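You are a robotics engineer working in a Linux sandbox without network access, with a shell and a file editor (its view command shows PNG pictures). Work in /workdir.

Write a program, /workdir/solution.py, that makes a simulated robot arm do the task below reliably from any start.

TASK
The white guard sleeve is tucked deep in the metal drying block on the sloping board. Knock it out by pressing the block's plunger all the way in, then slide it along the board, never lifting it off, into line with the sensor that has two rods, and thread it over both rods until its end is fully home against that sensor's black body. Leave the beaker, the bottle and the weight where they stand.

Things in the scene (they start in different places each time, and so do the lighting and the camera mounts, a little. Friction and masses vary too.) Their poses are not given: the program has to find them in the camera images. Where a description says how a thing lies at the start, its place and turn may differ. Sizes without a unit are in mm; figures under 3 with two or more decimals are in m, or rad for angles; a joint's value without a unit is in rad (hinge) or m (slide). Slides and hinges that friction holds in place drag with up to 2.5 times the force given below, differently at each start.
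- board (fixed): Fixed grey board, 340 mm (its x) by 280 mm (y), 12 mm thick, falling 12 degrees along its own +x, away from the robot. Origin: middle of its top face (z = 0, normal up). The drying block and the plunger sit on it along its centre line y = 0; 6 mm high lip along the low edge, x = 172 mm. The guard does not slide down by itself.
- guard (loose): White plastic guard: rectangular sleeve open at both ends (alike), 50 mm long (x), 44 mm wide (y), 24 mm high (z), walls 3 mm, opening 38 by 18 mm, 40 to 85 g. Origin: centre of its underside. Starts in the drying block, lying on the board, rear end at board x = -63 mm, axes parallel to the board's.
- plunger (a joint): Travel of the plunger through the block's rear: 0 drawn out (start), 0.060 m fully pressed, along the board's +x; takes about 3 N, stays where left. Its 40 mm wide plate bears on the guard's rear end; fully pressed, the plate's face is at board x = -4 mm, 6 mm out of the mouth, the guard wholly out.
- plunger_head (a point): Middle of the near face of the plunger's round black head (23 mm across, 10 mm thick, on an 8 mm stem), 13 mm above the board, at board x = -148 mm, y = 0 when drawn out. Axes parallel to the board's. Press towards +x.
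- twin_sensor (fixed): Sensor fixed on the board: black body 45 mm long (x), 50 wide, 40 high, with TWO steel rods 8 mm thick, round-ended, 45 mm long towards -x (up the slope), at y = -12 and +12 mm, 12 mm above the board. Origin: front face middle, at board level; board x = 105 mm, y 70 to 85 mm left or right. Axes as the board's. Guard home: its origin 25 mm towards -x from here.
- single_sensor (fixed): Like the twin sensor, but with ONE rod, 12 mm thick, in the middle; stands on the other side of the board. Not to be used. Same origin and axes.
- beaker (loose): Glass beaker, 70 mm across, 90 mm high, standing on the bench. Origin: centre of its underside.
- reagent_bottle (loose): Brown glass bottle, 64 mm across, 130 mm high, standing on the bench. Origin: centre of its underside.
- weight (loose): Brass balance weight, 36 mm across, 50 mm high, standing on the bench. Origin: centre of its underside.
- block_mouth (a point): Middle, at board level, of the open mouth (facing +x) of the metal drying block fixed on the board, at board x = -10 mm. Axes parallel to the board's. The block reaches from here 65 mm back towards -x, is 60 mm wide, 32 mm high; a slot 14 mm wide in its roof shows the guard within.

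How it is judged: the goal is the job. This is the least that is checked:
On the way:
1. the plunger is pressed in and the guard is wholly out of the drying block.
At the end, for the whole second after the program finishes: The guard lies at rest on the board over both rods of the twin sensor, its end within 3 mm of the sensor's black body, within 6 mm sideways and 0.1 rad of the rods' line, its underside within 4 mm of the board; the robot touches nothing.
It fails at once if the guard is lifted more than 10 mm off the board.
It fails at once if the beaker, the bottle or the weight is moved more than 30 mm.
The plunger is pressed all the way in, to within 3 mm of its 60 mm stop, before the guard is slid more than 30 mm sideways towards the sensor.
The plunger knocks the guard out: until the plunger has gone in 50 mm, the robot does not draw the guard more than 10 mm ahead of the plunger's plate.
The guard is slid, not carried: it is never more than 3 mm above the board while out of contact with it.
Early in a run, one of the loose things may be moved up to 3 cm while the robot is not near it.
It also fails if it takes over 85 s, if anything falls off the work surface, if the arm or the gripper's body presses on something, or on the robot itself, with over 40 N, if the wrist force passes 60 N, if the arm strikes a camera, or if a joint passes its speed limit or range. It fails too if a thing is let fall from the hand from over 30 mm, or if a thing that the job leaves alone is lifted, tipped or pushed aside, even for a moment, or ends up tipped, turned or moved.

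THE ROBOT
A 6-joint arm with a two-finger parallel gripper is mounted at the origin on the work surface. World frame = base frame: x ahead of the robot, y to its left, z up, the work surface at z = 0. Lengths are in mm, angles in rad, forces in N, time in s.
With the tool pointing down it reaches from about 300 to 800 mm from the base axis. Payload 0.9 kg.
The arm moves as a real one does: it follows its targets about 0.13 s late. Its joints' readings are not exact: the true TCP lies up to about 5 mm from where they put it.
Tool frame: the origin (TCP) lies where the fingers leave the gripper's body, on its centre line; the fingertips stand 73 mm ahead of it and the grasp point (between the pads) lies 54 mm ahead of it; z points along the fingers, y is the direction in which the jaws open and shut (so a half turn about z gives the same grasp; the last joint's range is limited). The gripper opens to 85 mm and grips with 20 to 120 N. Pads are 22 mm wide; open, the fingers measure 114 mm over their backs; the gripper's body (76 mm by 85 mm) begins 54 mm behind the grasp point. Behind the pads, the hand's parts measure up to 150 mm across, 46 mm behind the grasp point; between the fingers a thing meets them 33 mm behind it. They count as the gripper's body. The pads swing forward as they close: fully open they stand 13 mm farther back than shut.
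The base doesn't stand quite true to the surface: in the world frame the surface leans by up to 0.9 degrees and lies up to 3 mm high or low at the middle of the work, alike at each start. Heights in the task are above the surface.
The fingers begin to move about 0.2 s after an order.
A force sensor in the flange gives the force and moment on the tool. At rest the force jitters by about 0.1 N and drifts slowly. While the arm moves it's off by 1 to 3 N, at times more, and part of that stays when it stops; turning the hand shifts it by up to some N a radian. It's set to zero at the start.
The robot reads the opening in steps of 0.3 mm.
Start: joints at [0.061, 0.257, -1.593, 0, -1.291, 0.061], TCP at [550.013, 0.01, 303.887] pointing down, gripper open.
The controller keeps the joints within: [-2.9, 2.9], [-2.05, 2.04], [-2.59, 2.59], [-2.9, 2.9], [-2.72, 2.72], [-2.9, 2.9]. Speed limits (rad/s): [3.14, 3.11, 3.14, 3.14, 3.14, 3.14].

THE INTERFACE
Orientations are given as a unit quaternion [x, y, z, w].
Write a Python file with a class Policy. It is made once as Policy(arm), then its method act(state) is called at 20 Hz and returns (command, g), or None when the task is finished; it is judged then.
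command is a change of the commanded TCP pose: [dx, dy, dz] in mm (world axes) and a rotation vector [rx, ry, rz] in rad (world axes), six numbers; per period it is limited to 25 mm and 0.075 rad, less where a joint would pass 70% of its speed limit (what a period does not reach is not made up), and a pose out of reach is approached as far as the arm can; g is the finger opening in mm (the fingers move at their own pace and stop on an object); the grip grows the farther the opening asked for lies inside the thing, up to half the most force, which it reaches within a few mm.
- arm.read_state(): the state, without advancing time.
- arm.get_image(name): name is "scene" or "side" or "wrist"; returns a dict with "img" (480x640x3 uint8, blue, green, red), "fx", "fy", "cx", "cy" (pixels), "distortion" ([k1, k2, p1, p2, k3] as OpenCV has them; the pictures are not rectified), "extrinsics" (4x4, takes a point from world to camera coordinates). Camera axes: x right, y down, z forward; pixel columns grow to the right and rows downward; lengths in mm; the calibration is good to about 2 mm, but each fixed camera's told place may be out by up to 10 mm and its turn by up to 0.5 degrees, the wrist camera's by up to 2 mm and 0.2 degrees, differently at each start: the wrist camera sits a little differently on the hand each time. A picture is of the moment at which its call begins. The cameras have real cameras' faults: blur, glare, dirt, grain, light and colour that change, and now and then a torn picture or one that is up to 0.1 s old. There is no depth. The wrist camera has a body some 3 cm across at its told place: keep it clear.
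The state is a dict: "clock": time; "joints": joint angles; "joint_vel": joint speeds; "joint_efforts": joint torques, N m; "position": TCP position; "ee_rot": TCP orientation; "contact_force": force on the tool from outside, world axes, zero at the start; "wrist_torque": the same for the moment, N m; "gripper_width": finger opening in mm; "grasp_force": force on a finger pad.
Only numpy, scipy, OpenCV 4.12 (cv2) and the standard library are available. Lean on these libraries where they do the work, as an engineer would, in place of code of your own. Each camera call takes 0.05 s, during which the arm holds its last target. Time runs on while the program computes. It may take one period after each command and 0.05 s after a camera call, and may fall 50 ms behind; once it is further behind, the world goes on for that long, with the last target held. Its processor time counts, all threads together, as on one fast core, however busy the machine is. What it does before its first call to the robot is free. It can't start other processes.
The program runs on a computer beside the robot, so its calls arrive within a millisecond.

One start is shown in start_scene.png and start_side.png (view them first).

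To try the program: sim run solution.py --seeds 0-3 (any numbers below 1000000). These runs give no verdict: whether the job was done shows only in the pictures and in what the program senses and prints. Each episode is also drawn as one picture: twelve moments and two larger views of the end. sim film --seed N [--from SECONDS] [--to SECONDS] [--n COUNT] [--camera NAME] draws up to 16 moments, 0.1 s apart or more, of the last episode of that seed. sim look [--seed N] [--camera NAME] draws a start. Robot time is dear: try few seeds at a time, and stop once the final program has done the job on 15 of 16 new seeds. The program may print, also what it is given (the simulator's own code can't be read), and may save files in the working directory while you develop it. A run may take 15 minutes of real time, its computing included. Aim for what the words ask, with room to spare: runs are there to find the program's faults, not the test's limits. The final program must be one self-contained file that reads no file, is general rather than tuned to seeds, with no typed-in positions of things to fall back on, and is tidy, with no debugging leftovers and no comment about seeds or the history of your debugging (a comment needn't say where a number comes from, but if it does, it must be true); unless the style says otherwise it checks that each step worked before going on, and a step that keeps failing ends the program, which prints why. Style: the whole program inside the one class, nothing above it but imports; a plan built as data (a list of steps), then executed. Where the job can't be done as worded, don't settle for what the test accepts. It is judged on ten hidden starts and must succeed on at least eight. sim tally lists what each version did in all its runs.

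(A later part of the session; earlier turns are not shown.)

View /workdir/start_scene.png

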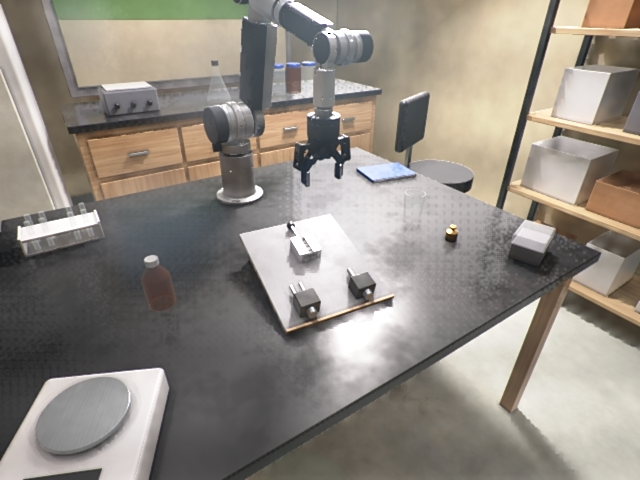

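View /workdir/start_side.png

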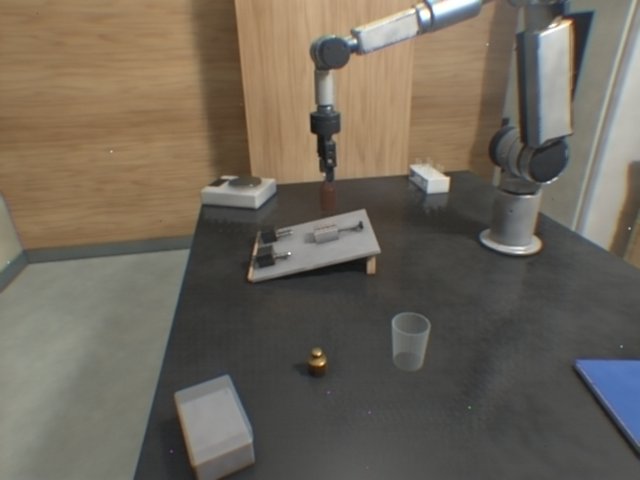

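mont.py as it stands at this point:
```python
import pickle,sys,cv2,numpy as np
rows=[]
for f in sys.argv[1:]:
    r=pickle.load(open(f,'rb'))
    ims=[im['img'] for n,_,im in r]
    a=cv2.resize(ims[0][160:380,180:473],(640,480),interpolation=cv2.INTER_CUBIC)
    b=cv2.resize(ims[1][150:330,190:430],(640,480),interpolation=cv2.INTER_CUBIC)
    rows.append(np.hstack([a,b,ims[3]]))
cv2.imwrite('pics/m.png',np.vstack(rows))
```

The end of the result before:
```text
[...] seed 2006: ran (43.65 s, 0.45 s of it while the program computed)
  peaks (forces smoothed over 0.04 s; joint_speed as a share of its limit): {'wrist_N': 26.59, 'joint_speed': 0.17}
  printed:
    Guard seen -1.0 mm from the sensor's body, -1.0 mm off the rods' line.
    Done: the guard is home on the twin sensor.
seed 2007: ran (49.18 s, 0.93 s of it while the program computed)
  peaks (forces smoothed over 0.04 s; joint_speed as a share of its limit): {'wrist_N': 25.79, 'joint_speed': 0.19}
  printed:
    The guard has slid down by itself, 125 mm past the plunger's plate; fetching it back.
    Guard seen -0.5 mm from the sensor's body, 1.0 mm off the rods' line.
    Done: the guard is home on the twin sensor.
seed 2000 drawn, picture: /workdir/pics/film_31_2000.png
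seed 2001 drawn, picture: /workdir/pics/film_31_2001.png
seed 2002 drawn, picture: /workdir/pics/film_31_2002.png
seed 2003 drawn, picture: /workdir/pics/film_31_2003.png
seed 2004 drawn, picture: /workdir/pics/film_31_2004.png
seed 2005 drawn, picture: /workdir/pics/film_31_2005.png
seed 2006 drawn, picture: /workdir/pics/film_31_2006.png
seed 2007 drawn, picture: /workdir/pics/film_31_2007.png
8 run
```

```bash
cd /workdir; sim run solution.py --seeds 2008-2015 | grep -v drawn; sim tally; python3 - <<'E'
import cv2,glob,numpy as np
t=[]
for s in range(2000,2016):
    im=cv2.imread(glob.glob(f'pics/film_*_{s}.png')[0])
    a=np.hstack([cv2.resize(im[675:1125,100:500],(200,225),interpolation=cv2.INTER_AREA),im[:225,:300]*0+im[450:675,900:]])
    t.append(cv2.putText(a,str(s),(4,215),0,.6,(0,255,255),2))
cv2.imwrite('pics/m.png',np.vstack([np.hstack(t[i*4:i*4+4]) for i in range(4)]))
t=[]
for s in range(2000,2016):
    im=cv2.imread(glob.glob(f'pics/film_*_{s}.png')[0]).astype(int)
    t.append(np.clip(np.abs(im[:225,:300]-im[450:675,900:])*3+im[:225,:300]*.35,0,255).astype(np.uint8))
cv2.imwrite('pics/m2.png',cv2.resize(np.vstack([np.hstack(t[i*4:i*4+4]) for i in range(4)]),None,fx=1.5,fy=1.5))
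E
```

View /workdir/pics/m.png

View /workdir/pics/m2.png

```text
seed 2008: ran (43.35 s, 0.5 s of it while the program computed)
  peaks (forces smoothed over 0.04 s; joint_speed as a share of its limit): {'wrist_N': 25.14, 'joint_speed': 0.18}
  printed:
    Guard seen -0.5 mm from the sensor's body, -0.5 mm off the rods' line.
    Done: the guard is home on the twin sensor.
seed 2009: ran (43.31 s, 0.36 s of it while the program computed)
  peaks (forces smoothed over 0.04 s; joint_speed as a share of its limit): {'wrist_N': 26.01, 'joint_speed': 0.17}
  printed:
    Guard seen -0.5 mm from the sensor's body, -0.5 mm off the rods' line.
    Done: the guard is home on the twin sensor.
seed 2010: ran (41.97 s, 0.67 s of it while the program computed)
  peaks (forces smoothed over 0.04 s; joint_speed as a share of its limit): {'wrist_N': 26.57, 'joint_speed': 0.17}
  printed:
    Guard seen -0.5 mm from the sensor's body, 0.0 mm off the rods' line.
    Done: the guard is home on the twin sensor.
seed 2011: ran (49.25 s, 0.7 s of it while the program computed)
  peaks (forces smoothed over 0.04 s; joint_speed as a share of its limit): {'wrist_N': 24.78, 'joint_speed': 0.21}
  printed:
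    The guard has slid down by itself, 124 mm past the plunger's plate; fetching it back.
    Guard seen -1.0 mm from the sensor's body, 0.5 mm off the rods' line.
    Done: the guard is home on the twin sensor.
seed 2012: ran (42.0 s, 0.55 s of it while the program computed)
  peaks (forces smoothed over 0.04 s; joint_speed as a share of its limit): {'wrist_N': 24.63, 'joint_speed': 0.19}
  printed:
    Guard seen -0.5 mm from the sensor's body, 0.5 mm off the rods' line.
    Done: the guard is home on the twin sensor.
seed 2013: ran (42.68 s, 0.47 s of it while the program computed)
  peaks (forces smoothed over 0.04 s; joint_speed as a share of its limit): {'wrist_N': 25.3, 'joint_speed': 0.15}
  printed:
    Guard seen -1.0 mm from the sensor's body, 0.5 mm off the rods' line.
    Done: the guard is home on the twin sensor.
seed 2014: ran (43.47 s, 0.32 s of it while the program computed)
  peaks (forces smoothed over 0.04 s; joint_speed as a share of its limit): {'wrist_N': 24.21, 'joint_speed': 0.18}
  printed:
    Guard seen -1.0 mm from the sensor's body, -0.5 mm off the rods' line.
    Done: the guard is home on the twin sensor.
seed 2015: ran (48.14 s, 0.34 s of it while the program computed)
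  peaks (forces smoothed over 0.04 s; joint_speed as a share of its limit): {'wrist_N': 24.59, 'joint_speed': 0.19}
  printed:
    The guard has slid down by itself, 123 mm past the plunger's plate; fetching it back.
    Guard seen -1.0 mm from the sensor's body, 1.0 mm off the rods' line.
    Done: the guard is home on the twin sensor.
8 run
version 1, probe.py: 4 runs, on seeds 0-3; peak wrist force 1 N, highest fall 0 mm, largest shift of a thing to be left alone 0 mm
version 2, explore.py: 3 runs, on seeds 0-2; peak wrist force 23 N, highest fall 0 mm, largest shift of a thing to be left alone 0 mm
version 3, dev.py: 3 runs, on seeds 0-2; peak wrist force 26 N, highest fall 0 mm, largest shift of a thing to be left alone 0 mm
version 4, dev.py: 6 runs, on seeds 100-105; peak wrist force 26 N, highest fall 0 mm, largest shift of a thing to be left alone 0 mm
version 5, dev.py: 2 runs, on seeds 102-103; peak wrist force 25 N, highest fall 0 mm, largest shift of a thing to be left alone 0 mm
version 6, dev.py: 5 runs, on seeds 101,106-109; peak wrist force 27 N, highest fall 0 mm, largest shift of a thing to be left alone 0 mm
version 7, solution.py as it stands: 16 runs, on seeds 2000-2015; peak wrist force 27 N, highest fall 0 mm, largest shift of a thing to be left alone 0 mm
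```

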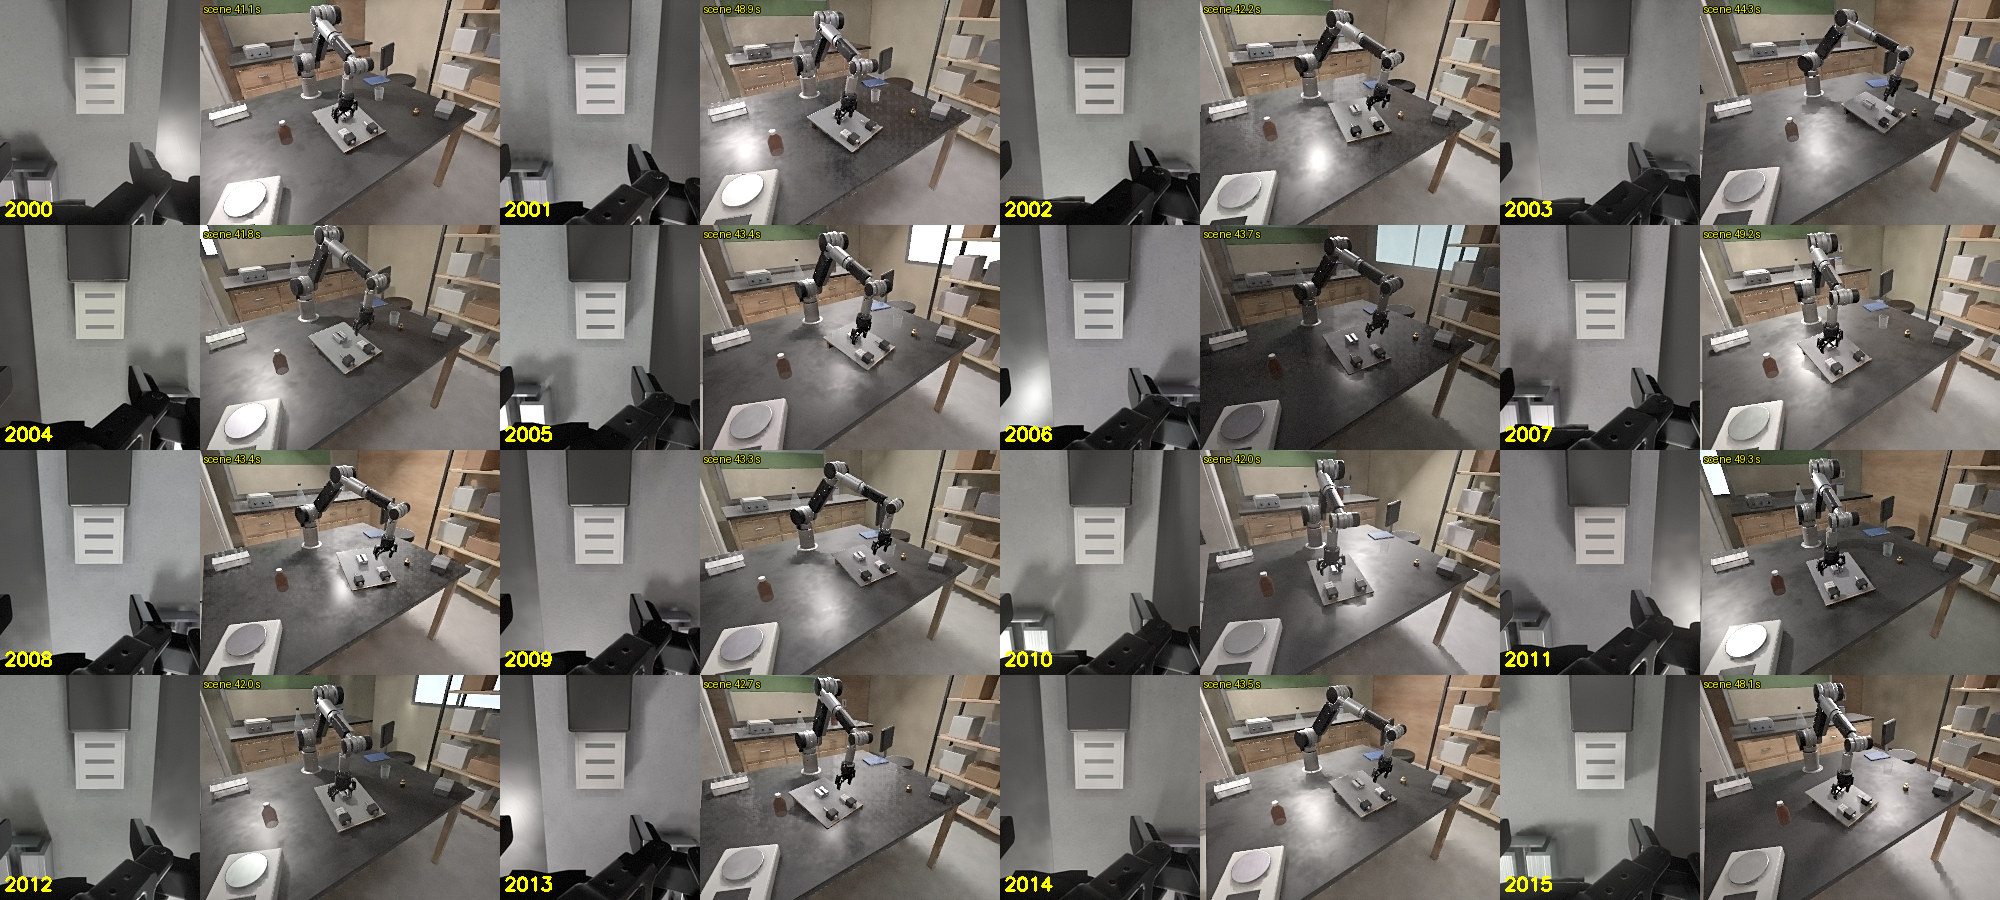

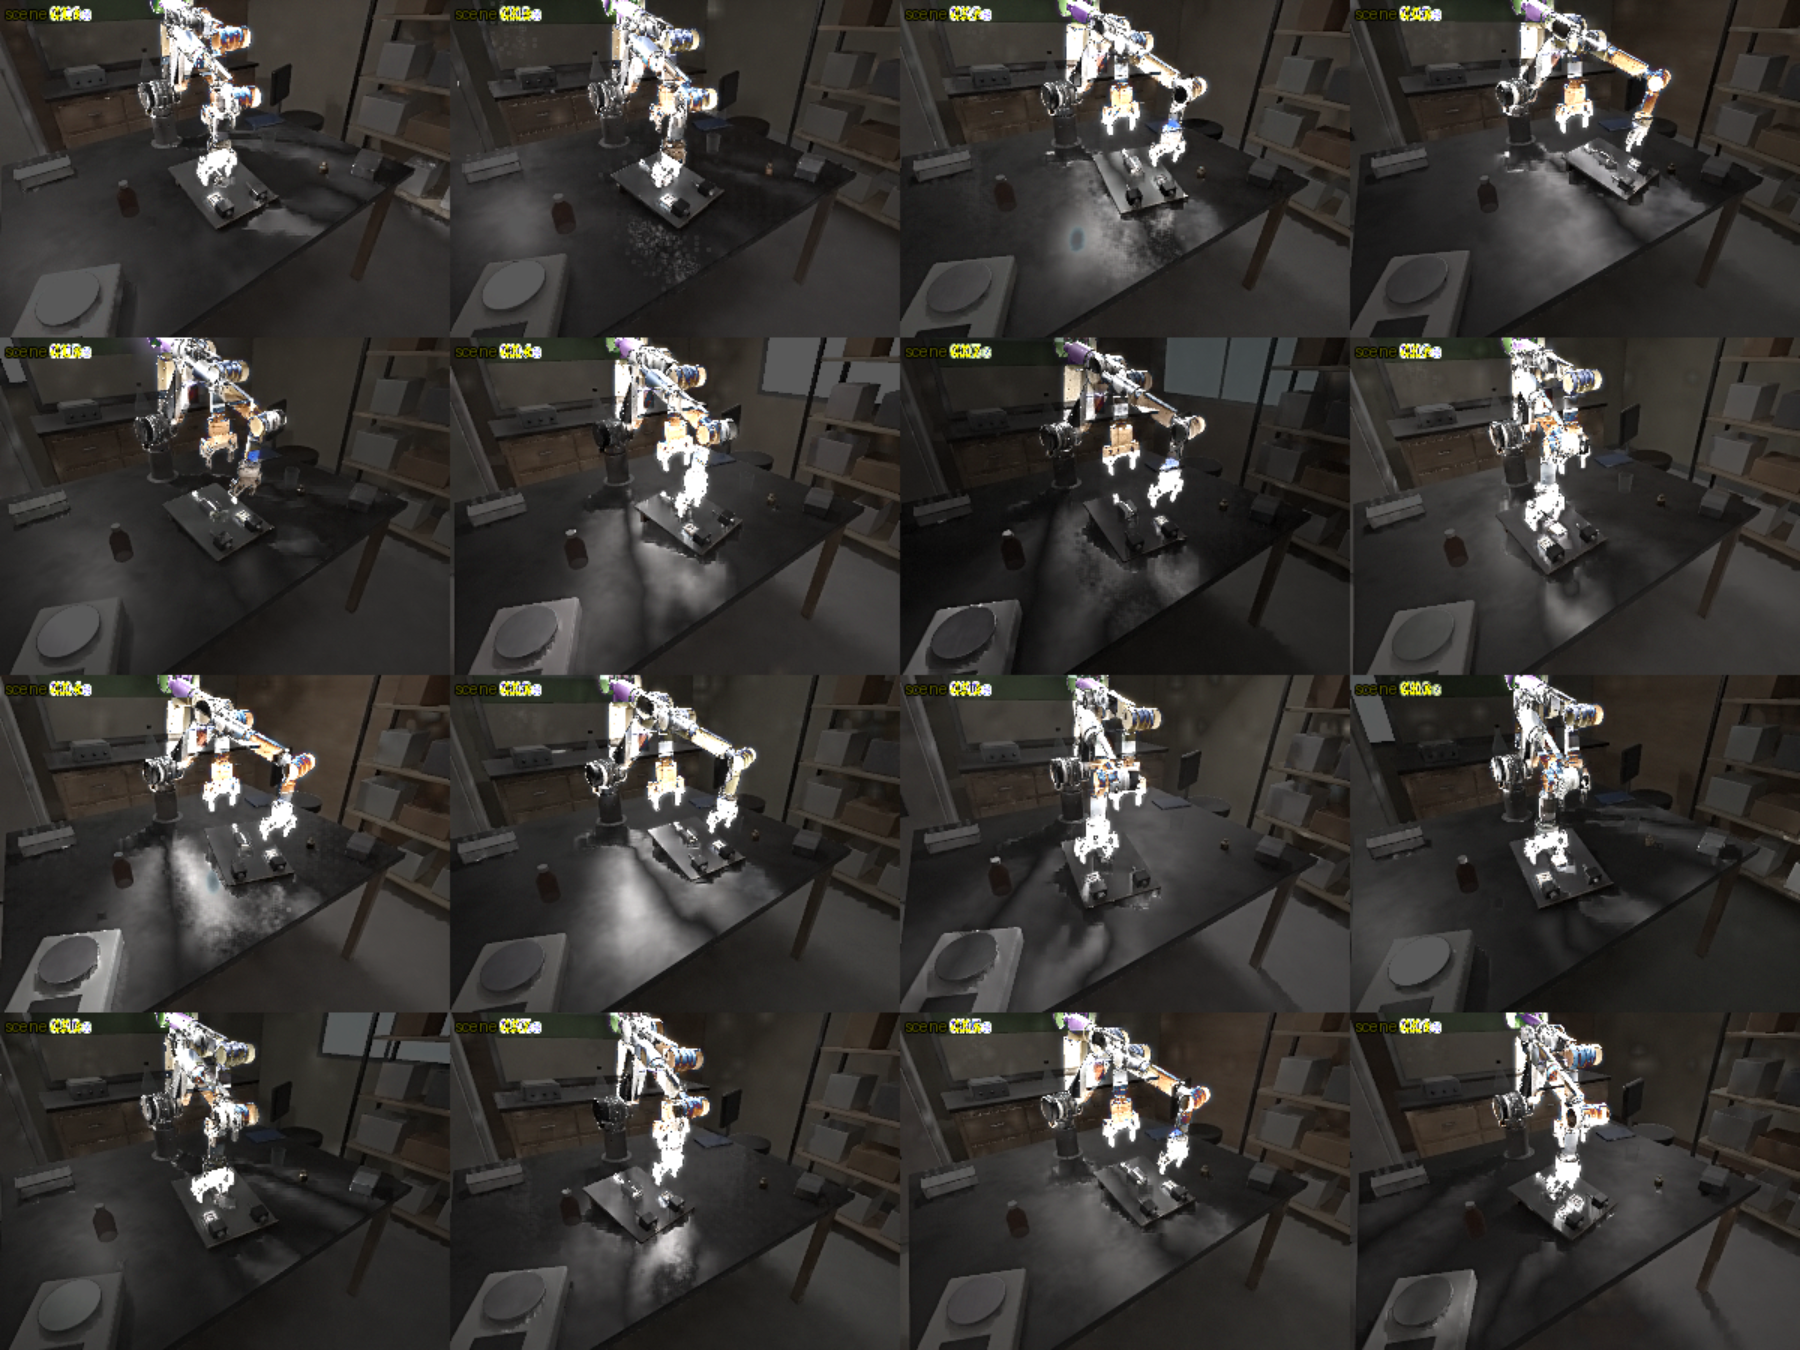

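```bash
cd /workdir; python3 - <<'E'
import cv2,glob,numpy as np
t=[]
for s in range(2000,2016):
    im=cv2.imread(glob.glob(f'pics/film_*_{s}.png')[0])
    a=cv2.resize(im[855:975,790:990],None,fx=2.5,fy=2.5,interpolation=cv2.INTER_CUBIC)
    t.append(cv2.putText(a,str(s),(4,20),0,.6,(0,255,255),2))
u=[]
for s in (2001,2007,2011,2015):
    im=cv2.imread(glob.glob(f'pics/film_*_{s}.png')[0])
    u.append(cv2.putText(cv2.resize(im[95:167,390:510],(500,300),interpolation=cv2.INTER_CUBIC),f'{s} at ~4 s',(4,20),0,.6,(0,255,255),2))
cv2.imwrite('pics/m.png',np.vstack([np.hstack(t[i*4:i*4+4]) for i in range(4)]+[np.hstack(u)]))
E
```

View /workdir/pics/m.png

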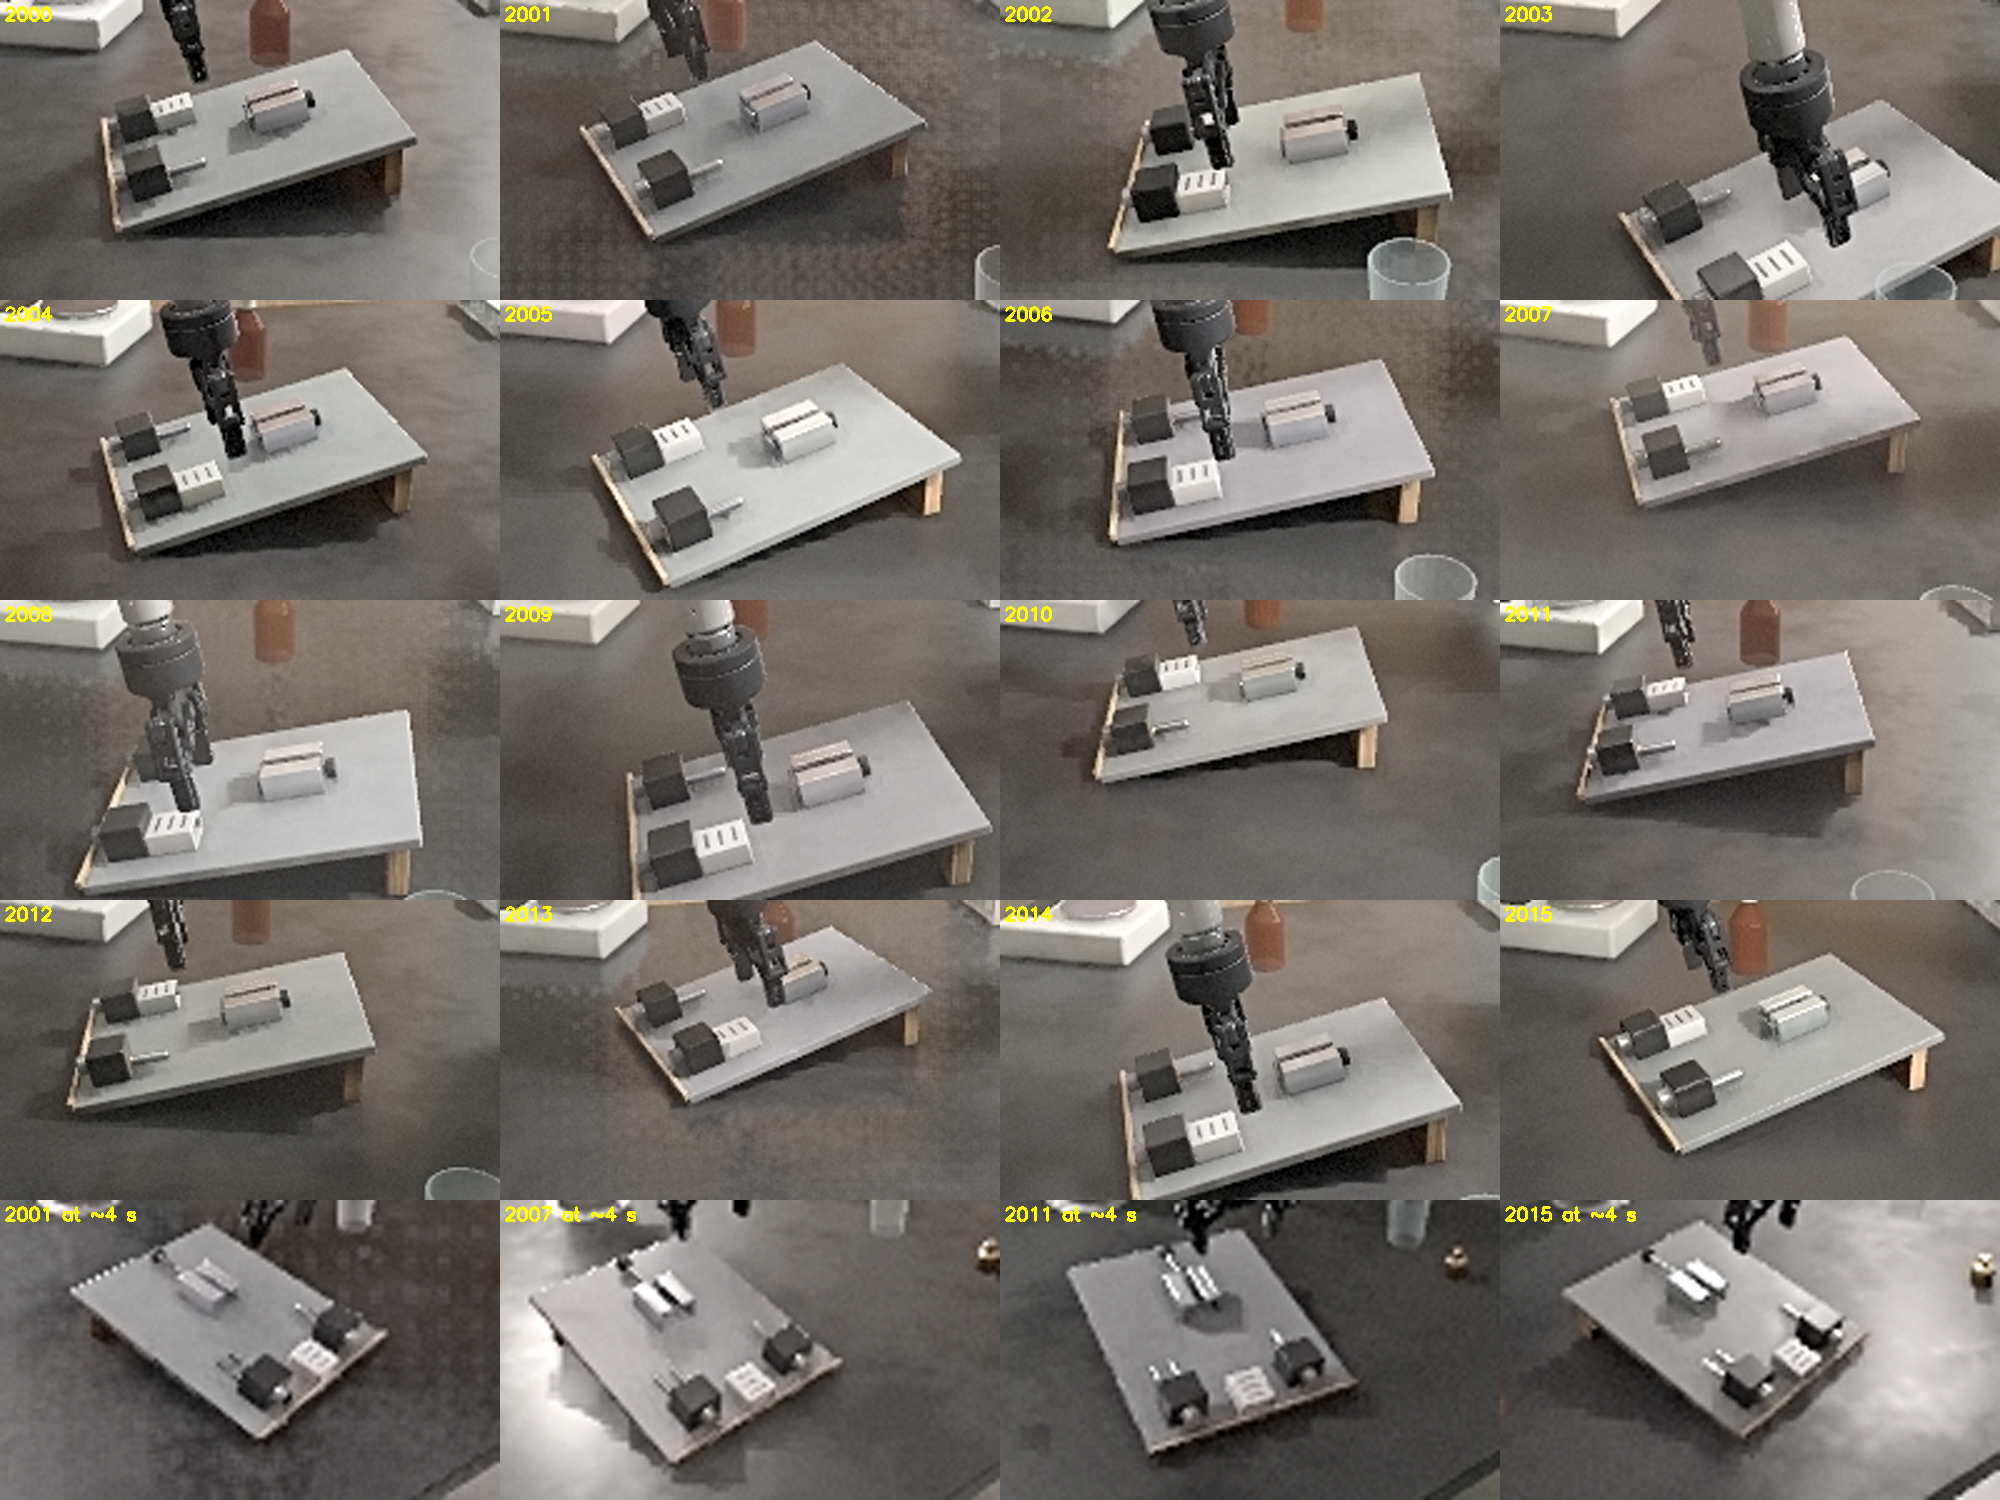

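```bash
cd /workdir; python3 - <<'E'
import cv2,glob,numpy as np
t=[]
for s in (2002,2008):
    im=cv2.imread(glob.glob(f'pics/film_*_{s}.png')[0])
    t.append(np.hstack([cv2.resize(im[y+90:y+160,x+115:x+215],None,fx=7,fy=7,interpolation=cv2.INTER_CUBIC) for x,y in((0,0),(900,450))]))
cv2.imwrite('pics/m.png',np.vstack(t))
E
rm -rf old data __pycache__ dev.py devtail.py explore.py probe.py vis.py t1.py t2.py m2.py m3.py mont.py; ls
```

View /workdir/pics/m.png

```text
pics
solution.py
start_scene.png
start_side.png
```

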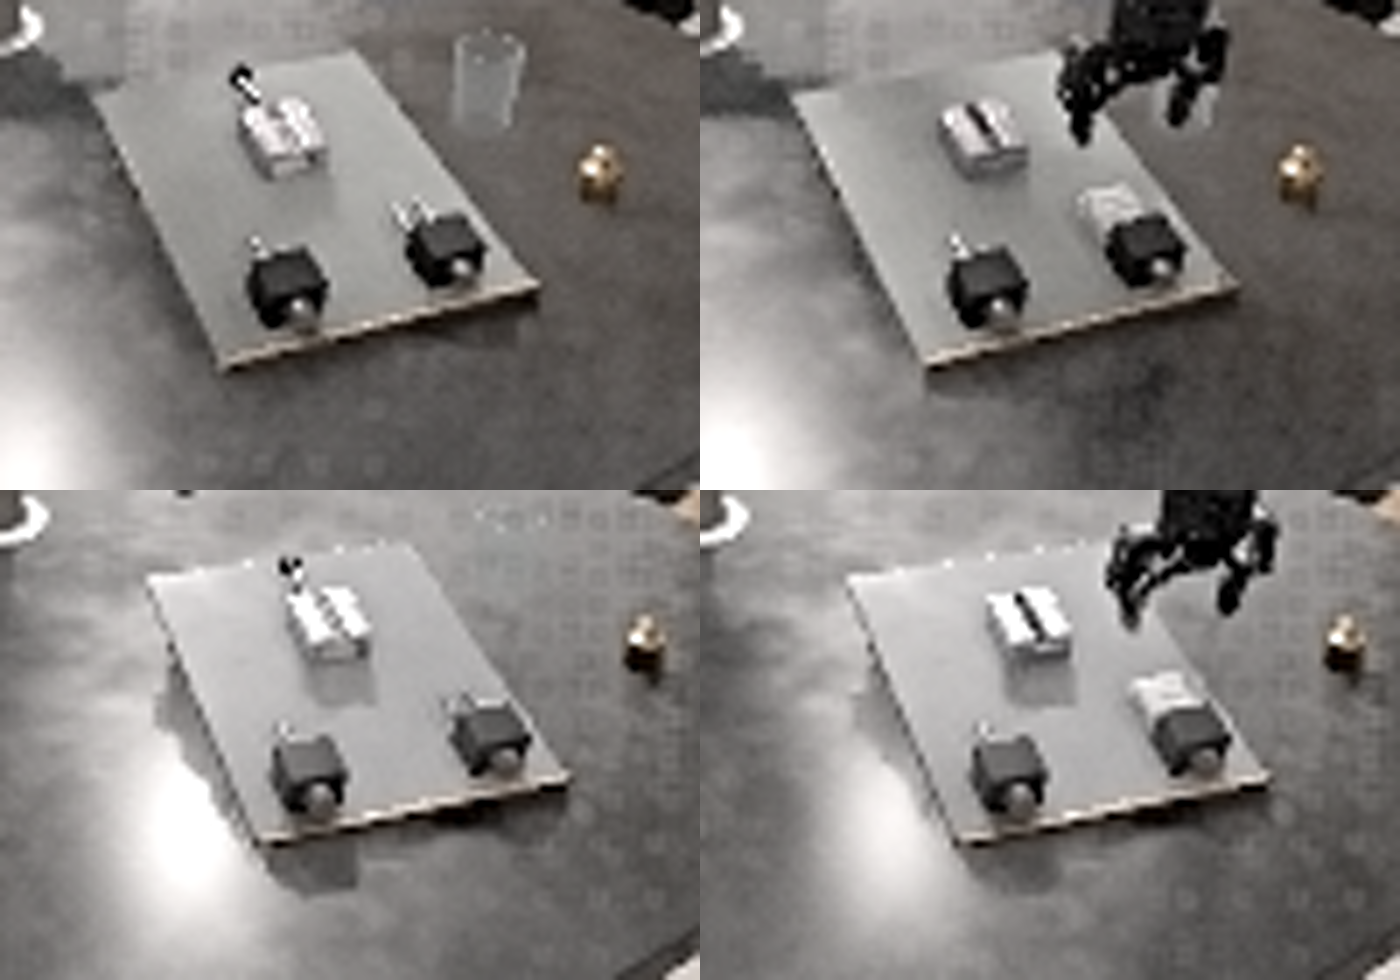

